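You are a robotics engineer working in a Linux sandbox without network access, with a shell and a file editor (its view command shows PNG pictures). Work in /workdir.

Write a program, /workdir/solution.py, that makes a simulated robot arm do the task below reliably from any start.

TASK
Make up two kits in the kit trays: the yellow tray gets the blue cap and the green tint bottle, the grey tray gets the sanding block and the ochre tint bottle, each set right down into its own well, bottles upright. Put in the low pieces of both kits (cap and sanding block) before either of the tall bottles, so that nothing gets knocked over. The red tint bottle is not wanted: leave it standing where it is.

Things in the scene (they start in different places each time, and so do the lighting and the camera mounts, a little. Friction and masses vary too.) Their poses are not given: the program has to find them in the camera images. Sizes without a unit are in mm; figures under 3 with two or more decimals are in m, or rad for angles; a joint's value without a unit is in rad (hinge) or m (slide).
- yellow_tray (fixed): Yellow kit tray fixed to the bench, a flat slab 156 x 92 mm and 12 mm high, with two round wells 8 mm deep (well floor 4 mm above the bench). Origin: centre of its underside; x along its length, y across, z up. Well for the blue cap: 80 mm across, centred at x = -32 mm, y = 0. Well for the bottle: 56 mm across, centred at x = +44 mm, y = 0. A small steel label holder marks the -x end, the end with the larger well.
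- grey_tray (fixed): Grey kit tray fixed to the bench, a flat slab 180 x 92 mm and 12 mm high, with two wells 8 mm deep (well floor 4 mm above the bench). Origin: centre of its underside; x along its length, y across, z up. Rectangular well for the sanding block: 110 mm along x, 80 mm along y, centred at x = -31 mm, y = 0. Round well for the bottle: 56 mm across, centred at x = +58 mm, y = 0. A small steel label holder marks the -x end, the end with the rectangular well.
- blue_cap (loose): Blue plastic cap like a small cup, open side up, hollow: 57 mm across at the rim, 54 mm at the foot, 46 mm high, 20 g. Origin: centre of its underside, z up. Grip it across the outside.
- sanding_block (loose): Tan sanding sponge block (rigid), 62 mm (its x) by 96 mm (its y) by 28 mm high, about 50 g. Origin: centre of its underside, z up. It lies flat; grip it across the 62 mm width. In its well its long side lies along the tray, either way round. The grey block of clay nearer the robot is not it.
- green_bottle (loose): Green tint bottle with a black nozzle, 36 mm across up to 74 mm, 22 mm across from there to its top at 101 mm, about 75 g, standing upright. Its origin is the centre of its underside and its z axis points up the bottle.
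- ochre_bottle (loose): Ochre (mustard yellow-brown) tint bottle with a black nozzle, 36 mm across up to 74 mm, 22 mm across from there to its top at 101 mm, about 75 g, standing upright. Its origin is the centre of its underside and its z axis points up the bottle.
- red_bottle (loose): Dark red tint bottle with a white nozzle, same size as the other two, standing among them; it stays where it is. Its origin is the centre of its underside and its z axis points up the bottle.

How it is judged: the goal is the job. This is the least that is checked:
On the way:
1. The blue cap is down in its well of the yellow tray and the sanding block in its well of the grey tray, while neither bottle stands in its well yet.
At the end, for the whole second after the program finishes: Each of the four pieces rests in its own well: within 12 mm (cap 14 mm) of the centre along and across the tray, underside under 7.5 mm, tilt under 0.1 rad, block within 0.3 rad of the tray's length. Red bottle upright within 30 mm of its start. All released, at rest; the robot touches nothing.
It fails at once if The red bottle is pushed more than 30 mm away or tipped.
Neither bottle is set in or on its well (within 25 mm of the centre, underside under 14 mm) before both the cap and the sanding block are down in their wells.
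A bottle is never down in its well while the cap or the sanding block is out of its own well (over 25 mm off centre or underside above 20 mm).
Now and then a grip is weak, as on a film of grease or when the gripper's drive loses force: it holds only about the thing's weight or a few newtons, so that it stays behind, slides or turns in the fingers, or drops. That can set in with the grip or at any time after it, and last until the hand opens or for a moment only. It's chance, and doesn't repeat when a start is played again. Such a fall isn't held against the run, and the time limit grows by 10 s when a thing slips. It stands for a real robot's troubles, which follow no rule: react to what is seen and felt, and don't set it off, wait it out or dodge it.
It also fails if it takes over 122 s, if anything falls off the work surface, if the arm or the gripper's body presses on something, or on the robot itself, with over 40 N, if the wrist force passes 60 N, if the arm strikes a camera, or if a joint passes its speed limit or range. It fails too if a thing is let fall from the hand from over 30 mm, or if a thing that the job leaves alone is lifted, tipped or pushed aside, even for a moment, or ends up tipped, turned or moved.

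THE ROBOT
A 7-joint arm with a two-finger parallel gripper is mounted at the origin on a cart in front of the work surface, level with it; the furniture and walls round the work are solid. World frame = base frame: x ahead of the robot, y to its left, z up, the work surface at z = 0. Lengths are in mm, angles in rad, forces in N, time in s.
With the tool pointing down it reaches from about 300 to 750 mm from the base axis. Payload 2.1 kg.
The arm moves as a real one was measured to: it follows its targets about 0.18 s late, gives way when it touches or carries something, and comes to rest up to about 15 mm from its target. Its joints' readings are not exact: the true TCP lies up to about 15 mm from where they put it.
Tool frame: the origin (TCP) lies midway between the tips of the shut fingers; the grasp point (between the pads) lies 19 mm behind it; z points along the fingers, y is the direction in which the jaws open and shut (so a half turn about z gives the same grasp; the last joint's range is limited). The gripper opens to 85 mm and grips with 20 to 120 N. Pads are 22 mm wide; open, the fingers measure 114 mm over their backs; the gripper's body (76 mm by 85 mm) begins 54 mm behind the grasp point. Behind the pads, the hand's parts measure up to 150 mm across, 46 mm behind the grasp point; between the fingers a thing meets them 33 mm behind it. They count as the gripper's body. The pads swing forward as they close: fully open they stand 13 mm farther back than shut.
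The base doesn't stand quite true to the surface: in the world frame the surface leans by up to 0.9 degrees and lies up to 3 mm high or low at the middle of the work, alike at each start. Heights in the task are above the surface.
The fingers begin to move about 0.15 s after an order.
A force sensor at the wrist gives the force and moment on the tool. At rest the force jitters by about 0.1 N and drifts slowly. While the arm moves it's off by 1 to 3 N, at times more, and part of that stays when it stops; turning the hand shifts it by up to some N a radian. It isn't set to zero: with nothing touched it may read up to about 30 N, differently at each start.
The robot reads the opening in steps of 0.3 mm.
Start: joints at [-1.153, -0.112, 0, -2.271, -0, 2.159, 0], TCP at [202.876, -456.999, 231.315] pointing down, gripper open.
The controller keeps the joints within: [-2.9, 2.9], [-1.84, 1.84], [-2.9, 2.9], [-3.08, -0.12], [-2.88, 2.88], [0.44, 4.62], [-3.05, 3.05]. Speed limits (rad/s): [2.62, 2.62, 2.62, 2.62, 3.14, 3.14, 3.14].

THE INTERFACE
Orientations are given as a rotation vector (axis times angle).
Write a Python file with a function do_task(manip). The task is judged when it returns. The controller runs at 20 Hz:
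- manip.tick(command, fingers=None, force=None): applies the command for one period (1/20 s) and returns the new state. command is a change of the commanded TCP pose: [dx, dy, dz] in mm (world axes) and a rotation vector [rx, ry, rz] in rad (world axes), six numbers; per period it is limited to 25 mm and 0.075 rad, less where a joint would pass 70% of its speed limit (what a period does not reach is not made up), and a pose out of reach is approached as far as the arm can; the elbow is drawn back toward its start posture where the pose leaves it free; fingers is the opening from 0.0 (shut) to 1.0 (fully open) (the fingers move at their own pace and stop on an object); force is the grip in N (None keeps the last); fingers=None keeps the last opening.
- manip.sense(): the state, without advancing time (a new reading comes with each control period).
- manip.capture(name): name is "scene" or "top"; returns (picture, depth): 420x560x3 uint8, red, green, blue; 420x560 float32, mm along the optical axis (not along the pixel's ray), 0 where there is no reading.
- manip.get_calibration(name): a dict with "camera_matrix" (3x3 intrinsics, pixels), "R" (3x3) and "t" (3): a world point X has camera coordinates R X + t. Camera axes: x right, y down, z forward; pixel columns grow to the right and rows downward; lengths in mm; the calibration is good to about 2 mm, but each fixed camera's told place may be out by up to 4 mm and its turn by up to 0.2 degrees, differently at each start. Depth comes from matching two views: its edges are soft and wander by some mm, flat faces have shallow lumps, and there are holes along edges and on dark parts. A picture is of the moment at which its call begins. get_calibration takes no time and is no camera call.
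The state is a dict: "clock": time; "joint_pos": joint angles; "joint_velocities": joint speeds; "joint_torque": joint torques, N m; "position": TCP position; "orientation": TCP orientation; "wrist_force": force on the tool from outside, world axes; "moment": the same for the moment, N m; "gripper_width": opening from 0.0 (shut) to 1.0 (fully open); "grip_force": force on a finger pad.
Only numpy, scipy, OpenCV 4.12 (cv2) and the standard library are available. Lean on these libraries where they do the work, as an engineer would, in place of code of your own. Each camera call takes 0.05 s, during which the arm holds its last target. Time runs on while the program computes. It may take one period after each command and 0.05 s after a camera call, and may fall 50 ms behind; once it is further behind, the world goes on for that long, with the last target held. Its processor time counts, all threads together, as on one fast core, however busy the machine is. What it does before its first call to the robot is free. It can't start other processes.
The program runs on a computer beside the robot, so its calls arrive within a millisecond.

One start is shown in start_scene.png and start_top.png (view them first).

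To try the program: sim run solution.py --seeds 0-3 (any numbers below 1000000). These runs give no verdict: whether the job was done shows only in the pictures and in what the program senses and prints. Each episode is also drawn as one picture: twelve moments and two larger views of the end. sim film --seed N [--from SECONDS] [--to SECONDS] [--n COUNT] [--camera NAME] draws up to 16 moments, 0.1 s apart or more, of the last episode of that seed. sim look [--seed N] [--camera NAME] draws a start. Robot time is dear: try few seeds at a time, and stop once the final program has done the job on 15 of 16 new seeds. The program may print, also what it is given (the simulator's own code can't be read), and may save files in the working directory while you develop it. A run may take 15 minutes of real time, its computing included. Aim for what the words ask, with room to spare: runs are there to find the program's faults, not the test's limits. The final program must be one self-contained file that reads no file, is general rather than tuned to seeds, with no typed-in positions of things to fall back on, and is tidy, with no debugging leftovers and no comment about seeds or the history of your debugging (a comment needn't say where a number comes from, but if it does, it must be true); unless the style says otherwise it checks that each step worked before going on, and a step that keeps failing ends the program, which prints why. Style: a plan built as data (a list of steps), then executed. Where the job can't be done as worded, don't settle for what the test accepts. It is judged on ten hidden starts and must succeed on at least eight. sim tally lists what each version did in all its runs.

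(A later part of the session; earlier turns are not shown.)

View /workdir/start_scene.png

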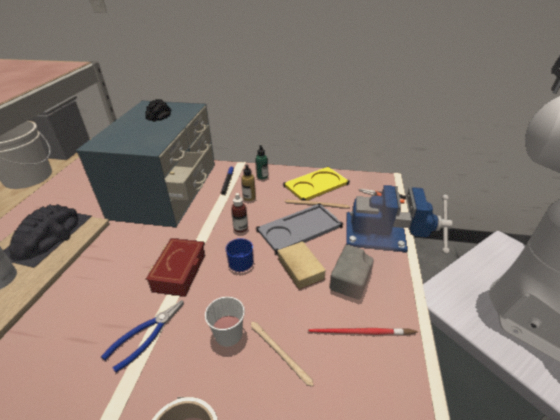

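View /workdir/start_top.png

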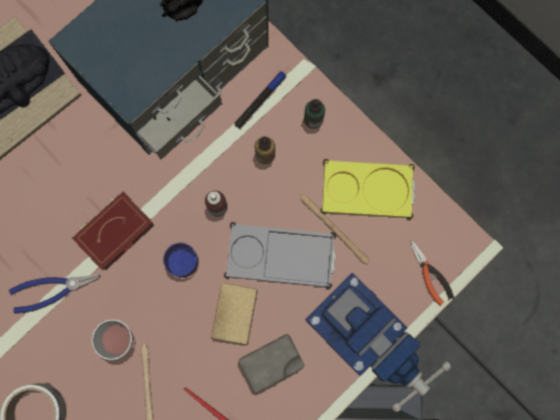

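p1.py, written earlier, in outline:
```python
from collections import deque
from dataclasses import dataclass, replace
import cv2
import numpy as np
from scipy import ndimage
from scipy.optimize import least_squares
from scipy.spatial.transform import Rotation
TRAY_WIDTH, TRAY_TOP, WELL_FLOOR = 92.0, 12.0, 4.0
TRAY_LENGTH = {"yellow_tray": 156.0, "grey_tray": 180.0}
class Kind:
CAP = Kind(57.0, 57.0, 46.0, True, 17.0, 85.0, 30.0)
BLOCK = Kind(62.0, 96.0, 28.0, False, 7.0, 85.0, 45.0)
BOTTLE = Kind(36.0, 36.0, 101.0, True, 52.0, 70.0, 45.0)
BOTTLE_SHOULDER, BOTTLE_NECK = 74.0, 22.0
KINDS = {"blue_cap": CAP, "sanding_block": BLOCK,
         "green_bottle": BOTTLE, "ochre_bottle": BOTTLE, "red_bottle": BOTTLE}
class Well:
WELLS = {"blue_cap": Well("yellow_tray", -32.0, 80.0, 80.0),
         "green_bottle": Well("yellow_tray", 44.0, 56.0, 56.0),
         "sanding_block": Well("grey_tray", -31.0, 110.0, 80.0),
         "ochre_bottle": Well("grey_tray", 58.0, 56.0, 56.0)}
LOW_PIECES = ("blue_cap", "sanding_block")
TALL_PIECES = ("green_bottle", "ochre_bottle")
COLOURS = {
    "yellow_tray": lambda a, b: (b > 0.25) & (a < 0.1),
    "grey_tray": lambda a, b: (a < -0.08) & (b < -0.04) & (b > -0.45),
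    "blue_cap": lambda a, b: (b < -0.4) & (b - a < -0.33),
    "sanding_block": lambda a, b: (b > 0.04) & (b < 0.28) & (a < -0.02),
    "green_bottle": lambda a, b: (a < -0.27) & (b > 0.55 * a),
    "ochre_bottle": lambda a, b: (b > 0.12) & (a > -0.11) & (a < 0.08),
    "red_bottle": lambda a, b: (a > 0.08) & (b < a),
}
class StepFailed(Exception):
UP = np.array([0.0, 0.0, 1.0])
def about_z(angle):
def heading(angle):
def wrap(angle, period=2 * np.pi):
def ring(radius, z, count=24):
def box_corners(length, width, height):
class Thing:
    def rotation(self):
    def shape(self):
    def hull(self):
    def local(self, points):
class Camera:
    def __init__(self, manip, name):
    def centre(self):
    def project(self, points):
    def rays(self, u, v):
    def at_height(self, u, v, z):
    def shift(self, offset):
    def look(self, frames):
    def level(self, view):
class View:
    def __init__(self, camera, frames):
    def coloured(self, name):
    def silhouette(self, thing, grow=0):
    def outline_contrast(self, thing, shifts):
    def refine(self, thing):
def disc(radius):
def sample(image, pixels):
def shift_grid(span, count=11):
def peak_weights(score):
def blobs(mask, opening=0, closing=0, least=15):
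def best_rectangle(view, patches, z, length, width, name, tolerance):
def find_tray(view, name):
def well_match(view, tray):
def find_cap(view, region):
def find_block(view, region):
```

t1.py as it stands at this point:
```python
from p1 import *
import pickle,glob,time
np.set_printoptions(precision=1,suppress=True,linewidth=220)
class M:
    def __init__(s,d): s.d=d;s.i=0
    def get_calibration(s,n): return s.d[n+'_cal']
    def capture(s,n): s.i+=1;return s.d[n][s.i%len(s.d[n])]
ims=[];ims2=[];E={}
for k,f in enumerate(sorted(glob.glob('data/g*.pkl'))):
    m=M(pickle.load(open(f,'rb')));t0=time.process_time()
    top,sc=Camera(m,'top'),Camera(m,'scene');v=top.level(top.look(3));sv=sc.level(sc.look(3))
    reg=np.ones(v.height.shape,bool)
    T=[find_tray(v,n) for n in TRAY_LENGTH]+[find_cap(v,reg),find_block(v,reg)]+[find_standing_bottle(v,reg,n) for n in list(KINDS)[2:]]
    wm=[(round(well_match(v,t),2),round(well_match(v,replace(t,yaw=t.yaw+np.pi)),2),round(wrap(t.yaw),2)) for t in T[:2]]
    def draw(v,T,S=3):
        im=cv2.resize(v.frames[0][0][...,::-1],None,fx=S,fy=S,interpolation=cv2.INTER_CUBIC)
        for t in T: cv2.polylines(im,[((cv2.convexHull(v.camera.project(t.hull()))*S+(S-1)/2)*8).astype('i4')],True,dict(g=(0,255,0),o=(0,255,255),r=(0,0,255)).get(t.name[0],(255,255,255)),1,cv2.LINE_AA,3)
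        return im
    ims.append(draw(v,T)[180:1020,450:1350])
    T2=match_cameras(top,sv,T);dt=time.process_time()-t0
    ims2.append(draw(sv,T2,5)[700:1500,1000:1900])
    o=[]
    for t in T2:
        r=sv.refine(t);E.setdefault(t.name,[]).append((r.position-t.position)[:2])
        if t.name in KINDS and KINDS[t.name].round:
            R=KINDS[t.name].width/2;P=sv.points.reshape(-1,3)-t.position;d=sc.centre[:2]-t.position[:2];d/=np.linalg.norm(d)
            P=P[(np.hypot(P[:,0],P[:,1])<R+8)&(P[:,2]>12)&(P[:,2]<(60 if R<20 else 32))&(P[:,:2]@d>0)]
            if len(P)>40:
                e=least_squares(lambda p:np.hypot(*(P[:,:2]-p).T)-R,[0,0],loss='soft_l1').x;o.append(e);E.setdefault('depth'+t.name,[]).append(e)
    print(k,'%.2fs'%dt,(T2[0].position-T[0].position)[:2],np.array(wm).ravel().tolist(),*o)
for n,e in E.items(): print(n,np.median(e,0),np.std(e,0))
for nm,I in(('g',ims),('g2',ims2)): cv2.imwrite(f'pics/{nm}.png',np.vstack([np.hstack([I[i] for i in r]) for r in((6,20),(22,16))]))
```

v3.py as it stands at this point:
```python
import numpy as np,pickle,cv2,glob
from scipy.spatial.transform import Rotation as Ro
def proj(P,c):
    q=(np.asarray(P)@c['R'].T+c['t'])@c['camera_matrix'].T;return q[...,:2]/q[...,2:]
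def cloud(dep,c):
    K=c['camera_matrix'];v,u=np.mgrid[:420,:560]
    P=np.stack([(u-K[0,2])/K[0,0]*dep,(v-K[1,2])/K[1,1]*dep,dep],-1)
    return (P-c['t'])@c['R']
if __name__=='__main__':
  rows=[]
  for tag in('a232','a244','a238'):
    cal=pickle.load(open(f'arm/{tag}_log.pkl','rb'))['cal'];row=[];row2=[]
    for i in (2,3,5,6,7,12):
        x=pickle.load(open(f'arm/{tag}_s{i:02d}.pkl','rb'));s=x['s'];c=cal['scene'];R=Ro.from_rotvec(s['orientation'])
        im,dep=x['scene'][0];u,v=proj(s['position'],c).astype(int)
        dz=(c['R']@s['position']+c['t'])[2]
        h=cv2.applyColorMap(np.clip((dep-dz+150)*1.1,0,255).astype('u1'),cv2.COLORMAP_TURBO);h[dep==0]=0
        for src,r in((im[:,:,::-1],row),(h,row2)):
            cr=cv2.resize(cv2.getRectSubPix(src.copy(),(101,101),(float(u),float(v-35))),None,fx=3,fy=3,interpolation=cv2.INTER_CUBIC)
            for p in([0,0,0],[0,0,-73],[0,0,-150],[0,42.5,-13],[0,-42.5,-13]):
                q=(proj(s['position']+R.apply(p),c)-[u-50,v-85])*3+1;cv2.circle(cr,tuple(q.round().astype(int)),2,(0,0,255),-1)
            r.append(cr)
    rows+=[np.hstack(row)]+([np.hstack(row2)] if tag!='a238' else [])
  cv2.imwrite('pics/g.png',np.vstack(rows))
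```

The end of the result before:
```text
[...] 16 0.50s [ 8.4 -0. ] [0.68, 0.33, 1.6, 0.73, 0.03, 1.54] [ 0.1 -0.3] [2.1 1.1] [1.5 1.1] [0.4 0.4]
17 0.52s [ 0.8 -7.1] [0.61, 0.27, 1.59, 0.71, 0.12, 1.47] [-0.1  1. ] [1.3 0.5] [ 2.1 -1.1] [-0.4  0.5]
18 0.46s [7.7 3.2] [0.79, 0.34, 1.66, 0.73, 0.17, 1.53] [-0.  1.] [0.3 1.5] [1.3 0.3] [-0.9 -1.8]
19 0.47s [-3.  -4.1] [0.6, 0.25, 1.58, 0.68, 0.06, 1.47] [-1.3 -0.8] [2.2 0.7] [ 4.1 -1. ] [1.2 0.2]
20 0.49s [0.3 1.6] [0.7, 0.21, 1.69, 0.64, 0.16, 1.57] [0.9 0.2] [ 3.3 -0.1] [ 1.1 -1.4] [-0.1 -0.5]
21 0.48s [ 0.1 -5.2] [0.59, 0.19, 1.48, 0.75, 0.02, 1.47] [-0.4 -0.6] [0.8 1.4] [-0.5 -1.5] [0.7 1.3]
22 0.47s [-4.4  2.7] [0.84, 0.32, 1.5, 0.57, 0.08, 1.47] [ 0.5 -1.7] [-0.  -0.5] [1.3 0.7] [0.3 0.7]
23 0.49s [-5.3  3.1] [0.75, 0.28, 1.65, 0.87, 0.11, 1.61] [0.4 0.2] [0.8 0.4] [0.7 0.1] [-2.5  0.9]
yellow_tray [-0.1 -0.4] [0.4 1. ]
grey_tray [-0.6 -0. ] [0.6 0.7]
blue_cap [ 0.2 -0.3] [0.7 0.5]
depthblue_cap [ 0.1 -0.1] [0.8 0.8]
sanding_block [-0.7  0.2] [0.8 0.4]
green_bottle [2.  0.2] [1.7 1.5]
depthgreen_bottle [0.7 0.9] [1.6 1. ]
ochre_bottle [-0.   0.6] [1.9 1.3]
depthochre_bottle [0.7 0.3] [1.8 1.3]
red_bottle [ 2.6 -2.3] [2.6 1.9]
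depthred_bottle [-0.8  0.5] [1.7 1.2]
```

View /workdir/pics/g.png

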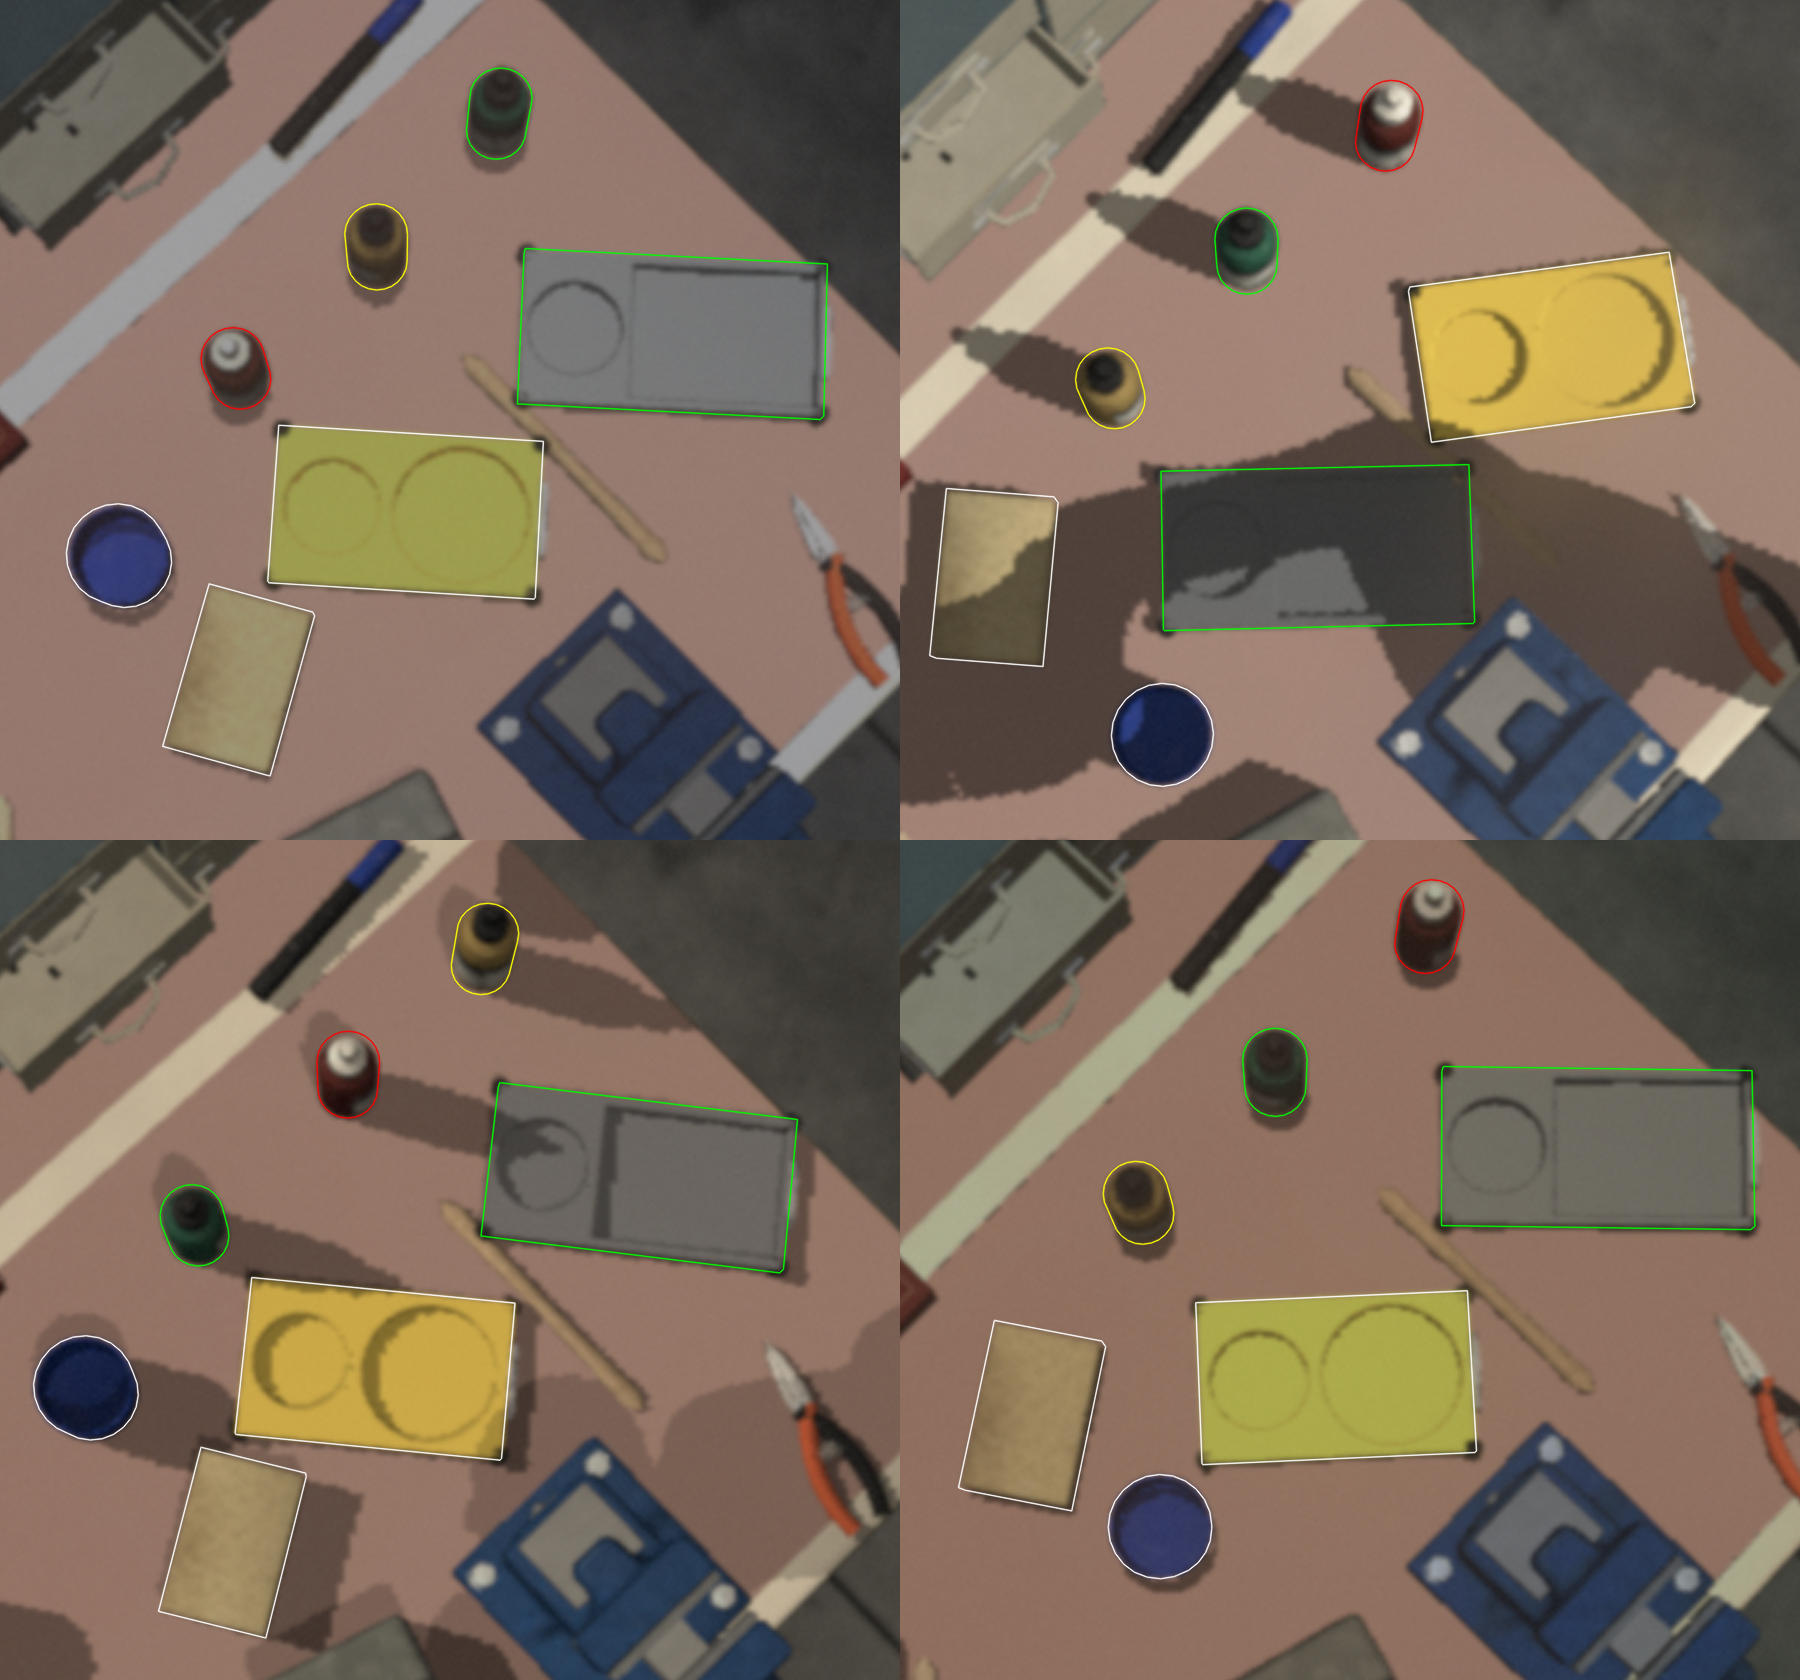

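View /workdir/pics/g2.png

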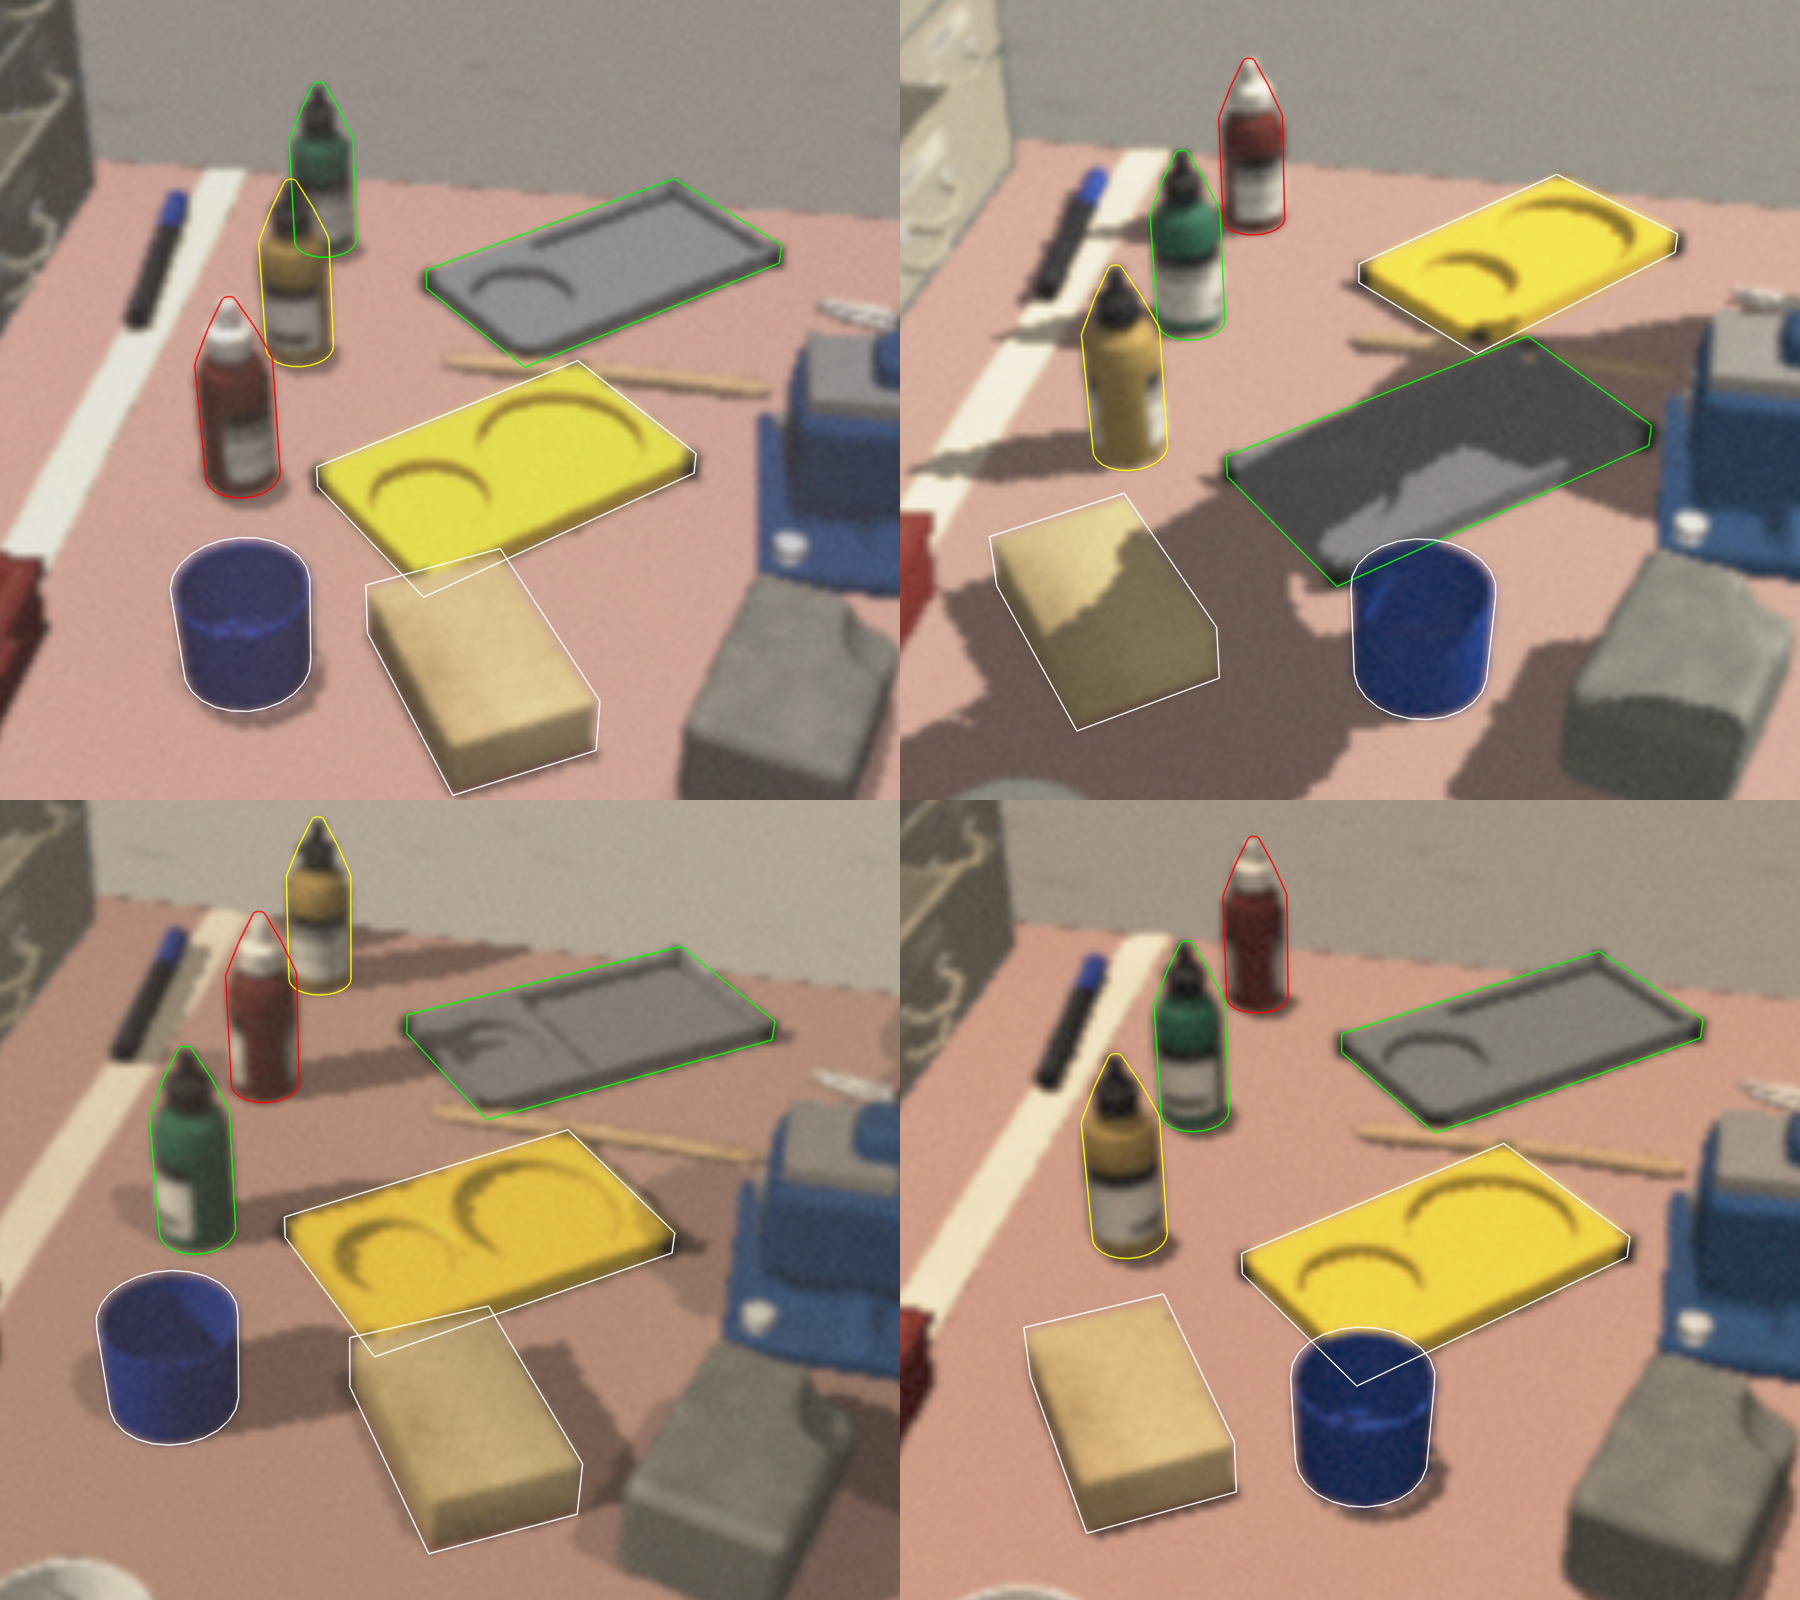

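```bash
cd /workdir; cat > t2.py <<'E'
exec(open('t1.py').read().split('ims=[]')[0])
import p1
S=[]
for f in sorted(glob.glob('data/g*.pkl')):
    m=M(pickle.load(open(f,'rb')))
    top,sc=Camera(m,'top'),Camera(m,'scene');v=top.level(top.look(3));sv=sc.level(sc.look(3));reg=np.ones(v.height.shape,bool)
    T=match_cameras(top,sv,[find_tray(v,n) for n in TRAY_LENGTH]+[find_cap(v,reg),find_block(v,reg)]);v=View(top,v.frames)
    for n in list(KINDS)[2:4]:
        t=find_standing_bottle(v,reg,n);P=sv.points.reshape(-1,3)-t.position;d=sc.centre[:2]-t.position[:2];d/=np.linalg.norm(d)
        P=P[(np.hypot(P[:,0],P[:,1])<26)&(P[:,2]>12)&(P[:,2]<60)&(P[:,:2]@d>0)]
        S.append((v,t,t.position[:2]+least_squares(lambda p:np.hypot(*(P[:,:2]-p).T)-18,[0,0],loss='soft_l1').x,v.chroma.copy(),len(P)))
S=[s for s in S if s[4]>120];print(len(S))
for r in (18,17,16):
  for sh in (66,60):
    Thing.shape=lambda s:np.vstack([ring(r,0),ring(r,sh),ring(10,84),ring(3,101)])
    for w in (0,.15,.4):
        e=[]
        for v,t,g,ch,_ in S:
            v.chroma=np.dstack([ch,w*np.log(v.brightness+30)]).astype('f4');e.append(v.refine(t).position[:2]-g)
        print(r,sh,w,np.mean(e,0),np.std(e,0).round(2).tolist(),np.abs(e).max(0))
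E
python3 t2.py
cat > p2.py <<'E'


# ---------------------------------------------------------------- the arm

PERIOD = 0.05
FULL_OPENING = 85.0
BODY_RADIUS = 37.5          # round part of the gripper's body
BODY_BAND = (128.0, 158.0)  # a stretch of it, as distance behind the TCP
BODY_END = 170.0            # where the black body meets the pale wrist, behind the TCP


def tool_down(yaw):
    return about_z(yaw) * Rotation.from_rotvec([np.pi, 0, 0])


def ease(u):
    return u * u * (3 - 2 * u)


class Arm:
    """Steers the TCP in the bench frame, trimming away sag and friction."""

    def __init__(self, manip):
        self.manip = manip
        self.state = manip.sense()
        self.offset = np.zeros(3)       # true TCP less reported TCP, as last seen
        self.target, self.target_rotation = self.position, self.rotation
        self.sent, self.sent_rotation = self.target, self.target_rotation
        self.trim = np.zeros(6)
        self.recent = deque([(self.target, self.target_rotation)] * 5, maxlen=5)
        self.watch = None               # called after every period

    @property
    def position(self):
        return self.state["position"] + self.offset

    @property
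    def rotation(self):
        return Rotation.from_rotvec(self.state["orientation"])

    @property
    def opening(self):
        return self.state["gripper_width"] * FULL_OPENING

    def tick(self, position=None, rotation=None, trim=(1, 1, 1, 1, 1, 1), **fingers):
        """One period toward the given pose; trim says which axes may be trimmed."""
        if position is not None:
            self.target = position
        if rotation is not None:
            self.target_rotation = rotation
        wanted = self.target - self.offset + self.trim[:3]
        wanted_rotation = Rotation.from_rotvec(self.trim[3:]) * self.target_rotation
        move = limited(wanted - self.sent, 24.0)
        turn = limited((wanted_rotation * self.sent_rotation.inv()).as_rotvec(), 0.072)
        self.state = self.manip.tick(np.r_[move, turn], **fingers)
        self.sent = self.sent + move
        self.sent_rotation = Rotation.from_rotvec(turn) * self.sent_rotation

        # The arm runs some periods behind, so it is compared with where it was sent then.
        self.recent.append((self.target - self.offset, self.target_rotation))
        due, due_rotation = self.recent[0]
        error = np.r_[limited(due - self.state["position"], 6.0),
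                      limited((due_rotation * self.rotation.inv()).as_rotvec(), 0.03)]
        bound = np.repeat([20.0, 0.07], 3)
        self.trim = np.clip(self.trim + 0.13 * error * trim, -bound, bound)
        if self.watch:
            self.watch()

    def follow(self, points, rotation=None, speed=250.0, turn_rate=0.9):
        """Run through the points, starting and stopping smoothly, turning evenly on the way."""
        points = np.vstack([self.target, points])
        start = self.target_rotation
        turn = np.zeros(3) if rotation is None else (rotation * start.inv()).as_rotvec()
        run = np.r_[0, np.cumsum(np.linalg.norm(np.diff(points, axis=0), axis=1) + 1e-6)]
        duration = max(run[-1] / speed, np.sqrt(run[-1] / 200), np.linalg.norm(turn) / turn_rate)
        count = int(duration / PERIOD) + 1
        for u in ease(np.arange(1, count + 1) / count):
            self.tick(np.array([np.interp(u * run[-1], run, axis) for axis in points.T]),
                      Rotation.from_rotvec(u * turn) * start)

    def settle(self, tolerance=1.2, patience=1.5):
        for _ in range(int(patience / PERIOD)):
            before = self.position
            self.tick()
            twist = (self.target_rotation * self.rotation.inv()).magnitude()
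            if (np.linalg.norm(self.target - self.position) < tolerance and twist < tolerance / 100
                    and np.linalg.norm(self.position - before) < tolerance / 4):
                return

    def resting_force(self):
        readings = []
        for _ in range(3):
            self.tick()
            readings.append(self.state["wrist_force"])
        return np.mean(readings, axis=0)

    def lower(self, z, speed, threshold):
        """Go straight down to z, stopping at a push from below. True if there was one."""
        rest = self.resting_force()
        pace, waited = 0.0, 0
        while waited < 6:
            gap = self.target[2] - z
            pace = min(pace + 15, speed, 15 + 4 * gap)
            waited += gap < 1e-6
            self.tick(self.target - UP * min(gap, pace * PERIOD), trim=(1, 1, 0, 1, 1, 1))
            if self.state["wrist_force"][2] - rest[2] > threshold:
                self.target = np.r_[self.target[:2], self.position[2]]
                self.recent.extend([(self.target - self.offset, self.target_rotation)] * 5)
                return True
        return False

    def move_fingers(self, opening, force=None):
        """Drive the fingers toward an opening and wait until they stand."""
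        widths = deque(maxlen=3)
        for count in range(40):
            self.tick(trim=np.zeros(6), fingers=min(opening / FULL_OPENING, 1.0), force=force)
            widths.append(self.opening)
            if count >= 6 and np.ptp(widths) < 0.4:
                return


def limited(vector, size):
    return vector * min(1.0, size / (np.linalg.norm(vector) + 1e-12))


def see_hand(view, position, rotation):
    """How far the hand is seen from where it is believed to be, or None if it is not seen."""
    points = view.points[np.isfinite(view.height)] - position
    points = points @ rotation.as_matrix()
    points = points[(-points[:, 2] > BODY_BAND[0]) & (-points[:, 2] < BODY_BAND[1])
                    & (np.hypot(points[:, 0], points[:, 1]) < BODY_RADIUS + 22), :2]
    if len(points) < 80:
        return None
    fit = least_squares(lambda c: np.linalg.norm(points - c, axis=1) - BODY_RADIUS,
                        np.zeros(2), loss="cauchy", f_scale=2.0)
    if np.median(np.abs(fit.fun)) > 3:
        return None

    eye = rotation.inv().apply(view.camera.centre - position)
    angles = np.arctan2(eye[1], eye[0]) + np.linspace(-0.5, 0.5, 9)
    behind = BODY_END + np.arange(-25, 25, 0.5)
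    strip = np.stack(np.broadcast_arrays(fit.x[0] + BODY_RADIUS * np.cos(angles),
                                         fit.x[1] + BODY_RADIUS * np.sin(angles),
                                         -behind[:, None]), axis=-1)
    pixels = view.camera.project(strip @ rotation.as_matrix().T + position)
    shade = sample(view.brightness, pixels).mean(axis=1)
    dark, pale = np.median(shade[:20]), np.median(shade[-30:])
    if pixels[..., 1].min() < 0 or pale < 1.4 * dark:
        return None
    end = behind[np.argmax(shade > dark + 0.35 * (pale - dark))]
    return rotation.apply([*fit.x, BODY_END - end])
E
cat p1.py p2.py > lib.py
cat > t3.py <<'E'
from lib import *
import pickle
np.set_printoptions(precision=1,suppress=True,linewidth=220)
class M:
    def __init__(s,c): s.c=c
    def get_calibration(s,n): return s.c[n]
for tag in('a232','a244','a238'):
    sc=Camera(M(pickle.load(open(f'arm/{tag}_log.pkl','rb'))['cal']),'scene');o=[]
    for i in range(14):
        x=pickle.load(open(f'arm/{tag}_s{i:02d}.pkl','rb'));s=x['s'];v=View(sc,x['scene'])
        if i==0: sc.level(v);continue
        o.append(see_hand(v,s['position'],Rotation.from_rotvec(s['orientation'])))
    print(*o)
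E
python3 t3.py
cat > probe2.py <<'E'
import sys;sys.path.insert(0,'/workdir')
from lib import *
np.set_printoptions(precision=1,suppress=True,linewidth=220)
def do_task(m):
    top,sc=Camera(m,'top'),Camera(m,'scene');v=top.level(top.look(3));sv=sc.level(sc.look(3));reg=np.ones(v.height.shape,bool)
    T=match_cameras(top,sv,[find_tray(v,n) for n in TRAY_LENGTH]+[find_cap(v,reg),find_block(v,reg)])
    a=Arm(m);a.tick(fingers=0);a.follow([[430,-150,220]],tool_down(0),speed=300)
    for t in T[:2]:
        p=t.position+heading(t.yaw)*-31
        a.follow([p+UP*150]);a.follow([p+UP*40]);t0=a.state['clock'];a.settle();print('settle',a.state['clock']-t0,a.position-a.target,a.trim[:3])
        e=see_hand(sc.look(2),a.position,a.rotation);print('hand',e)
        log=[];a.watch=lambda:log.append(np.r_[a.position-a.target,a.position[2],a.state['wrist_force']])
        r=a.lower(-10,25,4);print(r,'contact z',a.position[2])
        for _ in range(8): a.tick(trim=np.zeros(6))
        a.watch=None;print(np.array(log)[np.r_[0:len(log)-16:3,-16:0]]);print('hand',see_hand(sc.look(2),a.position,a.rotation))
        a.follow([p+UP*150])
E
sim run probe2.py --seeds 1-2
```

```text
48
18 66 0 [-0.7 -0.8] [1.78, 1.23] [4.4 3.3]
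18 66 0.15 [-1.1 -0.8] [1.58, 1.23] [4.1 3.4]
18 66 0.4 [-1.3 -0.8] [1.47, 1.24] [3.8 3.6]
18 60 0 [ 0.3 -0.8] [1.53, 1.26] [5.5 3.3]
18 60 0.15 [ 0.1 -0.8] [1.47, 1.26] [4.9 3.4]
18 60 0.4 [-0.2 -0.8] [1.44, 1.25] [4.6 3.4]
17 66 0 [-0.5 -0.7] [1.5, 1.2] [4.5 3.3]
17 66 0.15 [-0.6 -0.7] [1.45, 1.2] [4.1 3.4]
17 66 0.4 [-0.9 -0.8] [1.42, 1.19] [3.6 3.4]
17 60 0 [ 0.4 -0.7] [1.45, 1.25] [5.3 3.3]
17 60 0.15 [ 0.3 -0.7] [1.42, 1.25] [5.1 3.4]
17 60 0.4 [ 0.  -0.7] [1.39, 1.24] [4.5 3.4]
16 66 0 [-0.3 -0.7] [1.46, 1.22] [4.5 3.5]
16 66 0.15 [-0.4 -0.7] [1.43, 1.22] [4.4 3.5]
16 66 0.4 [-0.6 -0.7] [1.4, 1.22] [3.8 3.6]
16 60 0 [ 0.4 -0.6] [1.51, 1.27] [5.  3.4]
16 60 0.15 [ 0.4 -0.7] [1.43, 1.27] [4.9 3.5]
16 60 0.4 [ 0.2 -0.7] [1.38, 1.27] [4.4 3.6]
[-0.3  5.2 -1. ] [-0.2  5.5 -0.5] [-0.5  5.1 -0.6] [-1.   5.8  0.5] [-1.2  4.4 -0.5] [-1.9  6.2 -2.6] [-1.9  3.5 -0. ] [-1.8  2.5  1.5] [-1.5  2.9  1.5] [-1.8  3.8 -0. ] [-1.8  2.4 -1. ] [-1.9  2.2 -1. ] [-1.6  2.4  0.5]
[-2.2  7.6  1.1] [-2.8  7.3  1.4] [-2.4  7.9  1.9] [-4.2  5.6  2.5] [-2.1  8.3  1.9] [-2.4  7.9 -0.6] [-3.3  5.6  2. ] [-4.   4.5  3.6] [-4.4  4.7  3.6] [-3.3  5.9  2. ] [-4.6  4.8  0.6] [-4.2  5.1  1. ] [-3.6  5.   2.5]
[-1.3  5.8 -0.5] [-1.9  5.6 -0. ] [-1.1  5.7 -0.1] [-1.9  4.7  0.5] [-0.6  5.6 -0.5] [-0.3  7.4 -2.1] [-1.8  4.   0.5] [-2.6  2.4  2. ] [-2.4  2.8  2. ] [-2.1  3.8  0.5] [-2.1  3.5 -0.4] [-2.5  3.3  0. ] [-2.7  2.6  1.5]
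seed 1: ran (16.06 s, 0.06 s of it while the program computed)
  peaks (forces smoothed over 0.04 s; joint_speed as a share of its limit): {'wrist_N': 11.52, 'joint_speed': 0.26}
  printed:
    settle 1.4999999999999996 [-1.   0.4  0.4] [-6.9  0.2  4.3]
    hand [-0.4  6.7  0.5]
    True contact z 8.080749213203658
    [[-1.   0.5  0.2 40.2  1.6 -7.7 -3.7]
     [-1.   0.2  0.9 40.1  1.6 -8.  -3.7]
     [-0.9 -0.1  4.5 40.   1.5 -7.9 -3.7]
     [-1.1 -0.4  7.6 39.4  1.5 -7.9 -3.7]
     [-2.  -0.5 10.1 38.1  1.3 -7.7 -3.9]
     [-2.6 -0.5 12.  36.2  1.7 -8.1 -3.6]
     [-2.9 -0.3 12.3 32.8  1.3 -7.8 -3.5]
     [-3.4 -0.2 11.9 28.6  1.4 -7.8 -4. ]
     [-3.8 -0.2 11.5 24.5  2.  -8.2 -3.8]
     [-4.  -0.2 11.5 20.7  1.5 -8.  -3.8]
     [-4.3 -0.1 11.6 17.1  1.8 -7.6 -4. ]
     [-4.4 -0.1 11.6 15.8  1.8 -7.4 -3.8]
     [-4.4 -0.1 11.6 14.6  1.4 -8.  -4. ]
     [-4.5 -0.1 11.6 13.4  1.5 -7.6 -3.6]
     [-4.6 -0.1 11.6 12.1  1.6 -8.1 -3.7]
     [-4.7 -0.2 11.7 10.9  1.7 -8.2 -4. ]
     [-4.8 -0.1 11.7  9.7  1.3 -7.6 -3.7]
     [-4.6 -0.1 11.8  8.5  1.2 -7.7 -4. ]
     [-4.5 -0.1 12.6  8.1 -4.5 -8.7  3.2]
     [-4.5 -0.1 -0.   8.1 -4.2 -8.4  4.4]
     [-4.4 -0.1  0.1  8.2 -3.4 -8.4  1.1]
     [-3.8 -0.   0.5  8.6  0.8 -8.2 -4. ]
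     [-2.4  0.1  1.4  9.5  1.3 -8.3 -3.8]
     [-0.9  0.2  2.2 10.3  1.6 -8.  -3.5]
     [ 0.3  0.2  3.  11.   1.5 -8.1 -3.5]
     [ 1.   0.3  3.4 11.5  1.6 -8.1 -3.8]
     [ 1.5  0.2  3.7 11.8  1.6 -7.8 -3.9]]
    hand [-1.3  6.4 -0. ]
    settle 1.3000000000000007 [ 0.5 -0.4  1. ] [ 3.2  0.4 -1.2]
    hand [-1.9  2.4  1.5]
    True contact z 7.7822906401898155
    [[  0.3  -0.4   0.4  40.4   1.7  -8.   -4.1]
     [  0.3  -0.5   0.8  40.1   1.6  -8.1  -3.9]
     [  0.2  -0.6   4.   39.5   1.7  -8.1  -3.5]
     [ -0.8  -1.1   5.4  37.1   1.6  -7.8  -3.5]
     [ -2.1  -1.5   5.7  33.7   1.6  -8.   -3.9]
     [ -2.1  -1.5   6.   30.2   1.4  -7.7  -3. ]
     [ -1.3  -1.    6.   26.5   1.3  -7.9  -3.3]
     [ -0.5  -0.5   5.9  22.6   1.5  -7.8  -3.9]
     [ -0.1  -0.2   5.8  18.8   1.8  -7.8  -3.5]
     [ -0.1  -0.1   5.8  16.3   1.5  -7.9  -3.7]
     [ -0.   -0.1   5.8  15.1   1.5  -7.7  -3.7]
     [ -0.   -0.    5.8  13.8   1.2  -8.1  -3.7]
     [ -0.1  -0.    5.9  12.6   1.5  -7.9  -3.2]
     [ -0.1  -0.    5.9  11.4   1.8  -7.5  -3.8]
     [ -0.1  -0.    5.9  10.2   1.9  -7.7  -3.8]
     [ -0.1   0.    6.    9.    1.8  -8.   -3.6]
     [ -0.1   0.    6.    7.8  -0.2  -8.7   3.6]
     [  0.1   0.1  -0.    7.8  -4.  -10.4   6.6]
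     [  0.1   0.1   0.    7.8  -4.1 -10.1   6.2]
     [  0.1   0.1   0.    7.8  -3.2  -9.7   4.2]
     [  0.1   0.1   0.    7.8  -3.1  -9.8   4.2]
     [  0.1   0.2   0.    7.8  -3.2  -9.7   4.3]
     [  0.1   0.1   0.    7.8  -3.3  -9.8   4.4]
     [  0.1   0.2   0.    7.8  -3.3  -9.7   4.5]
     [  0.1   0.1   0.    7.8  -3.2  -9.7   4.3]]
    hand [-2.3  2.9  2. ]
seed 2: ran (16.87 s, 0.07 s of it while the program computed)
  peaks (forces smoothed over 0.04 s; joint_speed as a share of its limit): {'wrist_N': 11.91, 'joint_speed': 0.28}
  printed:
    settle 1.5000000000000004 [5.5 0.7 0.2] [-5.4 -2.   5.9]
    hand [-4.9  4.7  3.4]
    True contact z 7.666258530800878
    [[  4.3   1.3  -0.1  39.9  -0.5  -3.2 -12.8]
     [  3.2   1.5   0.5  39.7  -0.3  -3.5 -12.5]
     [  1.6   1.    3.7  39.2  -0.6  -3.2 -12.5]
     [ -0.6  -0.4   5.9  37.6  -0.6  -3.1 -12.7]
     [ -2.7  -2.    8.1  36.1  -0.1  -3.4 -13. ]
     [ -3.4  -2.6  10.9  35.1  -0.1  -3.2 -13. ]
     [ -3.2  -2.3  13.3  33.8  -0.7  -3.5 -12.8]
     [ -2.9  -1.7  13.9  30.7  -0.6  -3.3 -13. ]
     [ -3.   -1.5  13.5  26.5   0.2  -3.  -12.6]
     [ -3.4  -1.5  13.1  22.3  -0.3  -3.2 -12.8]
     [ -3.7  -1.6  13.   18.5  -0.2  -3.1 -12.7]
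     [ -4.   -1.6  13.   16.   -0.5  -3.  -12.8]
     [ -4.1  -1.6  13.1  14.8  -0.6  -3.3 -12.4]
     [ -4.2  -1.7  13.1  13.6  -1.   -3.3 -12.9]
     [ -4.3  -1.7  13.1  12.4  -0.5  -2.8 -12.8]
     [ -4.4  -1.7  13.2  11.2  -0.1  -3.2 -12.9]
     [ -4.6  -1.8  13.2   9.9  -0.4  -3.1 -12.9]
     [ -4.7  -1.8  13.2   8.7  -0.2  -3.1 -13.1]
     [ -4.7  -1.8  13.4   7.7  -6.6  -4.9   6.7]
     [ -4.6  -1.7   0.1   7.7  -6.4  -6.   -1. ]
     [ -4.6  -1.7   0.2   7.8  -4.2  -5.4  -7.7]
     [ -4.3  -1.6   0.5   8.1  -0.6  -3.4 -13.5]
     [ -3.4  -1.1   1.    8.6  -0.8  -3.  -13.1]
     [ -2.4  -0.5   1.5   9.2  -0.5  -3.  -12.8]
     [ -1.5  -0.1   2.    9.7  -0.6  -3.2 -12.9]
     [ -1.    0.2   2.3  10.   -0.4  -3.4 -12.9]
     [ -0.7   0.4   2.5  10.1  -0.2  -3.4 -12.7]]
    hand [-3.5  5.   3.5]
    settle 1.5 [-1.   0.9  0.5] [-6.7 -0.6  4.2]
    hand [-4.2  6.7  2.5]
    True contact z 8.038624837073606
    [[ -1.    1.    0.5  40.5  -0.1  -3.3 -12.7]
     [ -1.    1.1   1.2  40.5  -0.   -3.4 -12.8]
     [ -0.9   1.1   5.   40.5   0.1  -3.2 -12.7]
     [ -1.3   1.    8.2  39.9  -0.1  -3.2 -12.7]
     [ -2.2   0.7  10.7  38.7  -0.6  -3.3 -12.7]
     [ -2.6   0.2  12.1  36.3  -0.1  -3.1 -13. ]
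     [ -3.   -0.2  12.   32.5  -0.5  -3.3 -13. ]
     [ -3.5  -0.5  11.5  28.2  -0.3  -3.2 -13. ]
     [ -3.8  -0.6  11.2  24.2  -0.5  -3.1 -12.8]
     [ -4.1  -0.6  11.3  20.5   0.   -3.2 -12.9]
     [ -4.4  -0.7  11.3  16.8  -0.1  -3.4 -12.8]
     [ -4.5  -0.7  11.4  15.6  -0.2  -3.3 -13.1]
     [ -4.6  -0.7  11.4  14.4  -0.   -3.1 -12.9]
     [ -4.6  -0.7  11.4  13.2  -0.5  -2.9 -12.8]
     [ -4.7  -0.6  11.4  11.9  -0.7  -3.6 -13.1]
     [ -4.7  -0.6  11.5  10.7  -0.2  -3.2 -12.9]
     [ -4.5  -0.5  11.6   9.6  -0.2  -3.  -13. ]
     [ -4.3  -0.4  11.6   8.4   0.3  -3.3 -12.5]
     [ -4.1  -0.4  12.5   8.   -5.8  -3.3  -5.9]
     [ -4.1  -0.4   0.    8.   -5.5  -3.3  -5.2]
     [ -4.   -0.4   0.1   8.1  -5.   -3.1  -7.6]
     [ -3.5  -0.4   0.4   8.5  -0.4  -3.4 -13.6]
     [ -2.1  -0.2   1.3   9.3  -0.   -3.2 -13.3]
     [ -0.6  -0.1   2.1  10.2  -0.3  -3.2 -13. ]
     [  0.6   0.1   2.9  10.9  -0.2  -3.2 -13.1]
     [  1.5   0.2   3.4  11.4  -0.3  -2.8 -12.6]
     [  2.    0.2   3.7  11.7  -0.3  -2.8 -12.6]]
    hand [-3.3  7.2  2. ]
seed 1 drawn, picture: /workdir/pics/film_31_1.png
seed 2 drawn, picture: /workdir/pics/film_31_2.png
2 run
```

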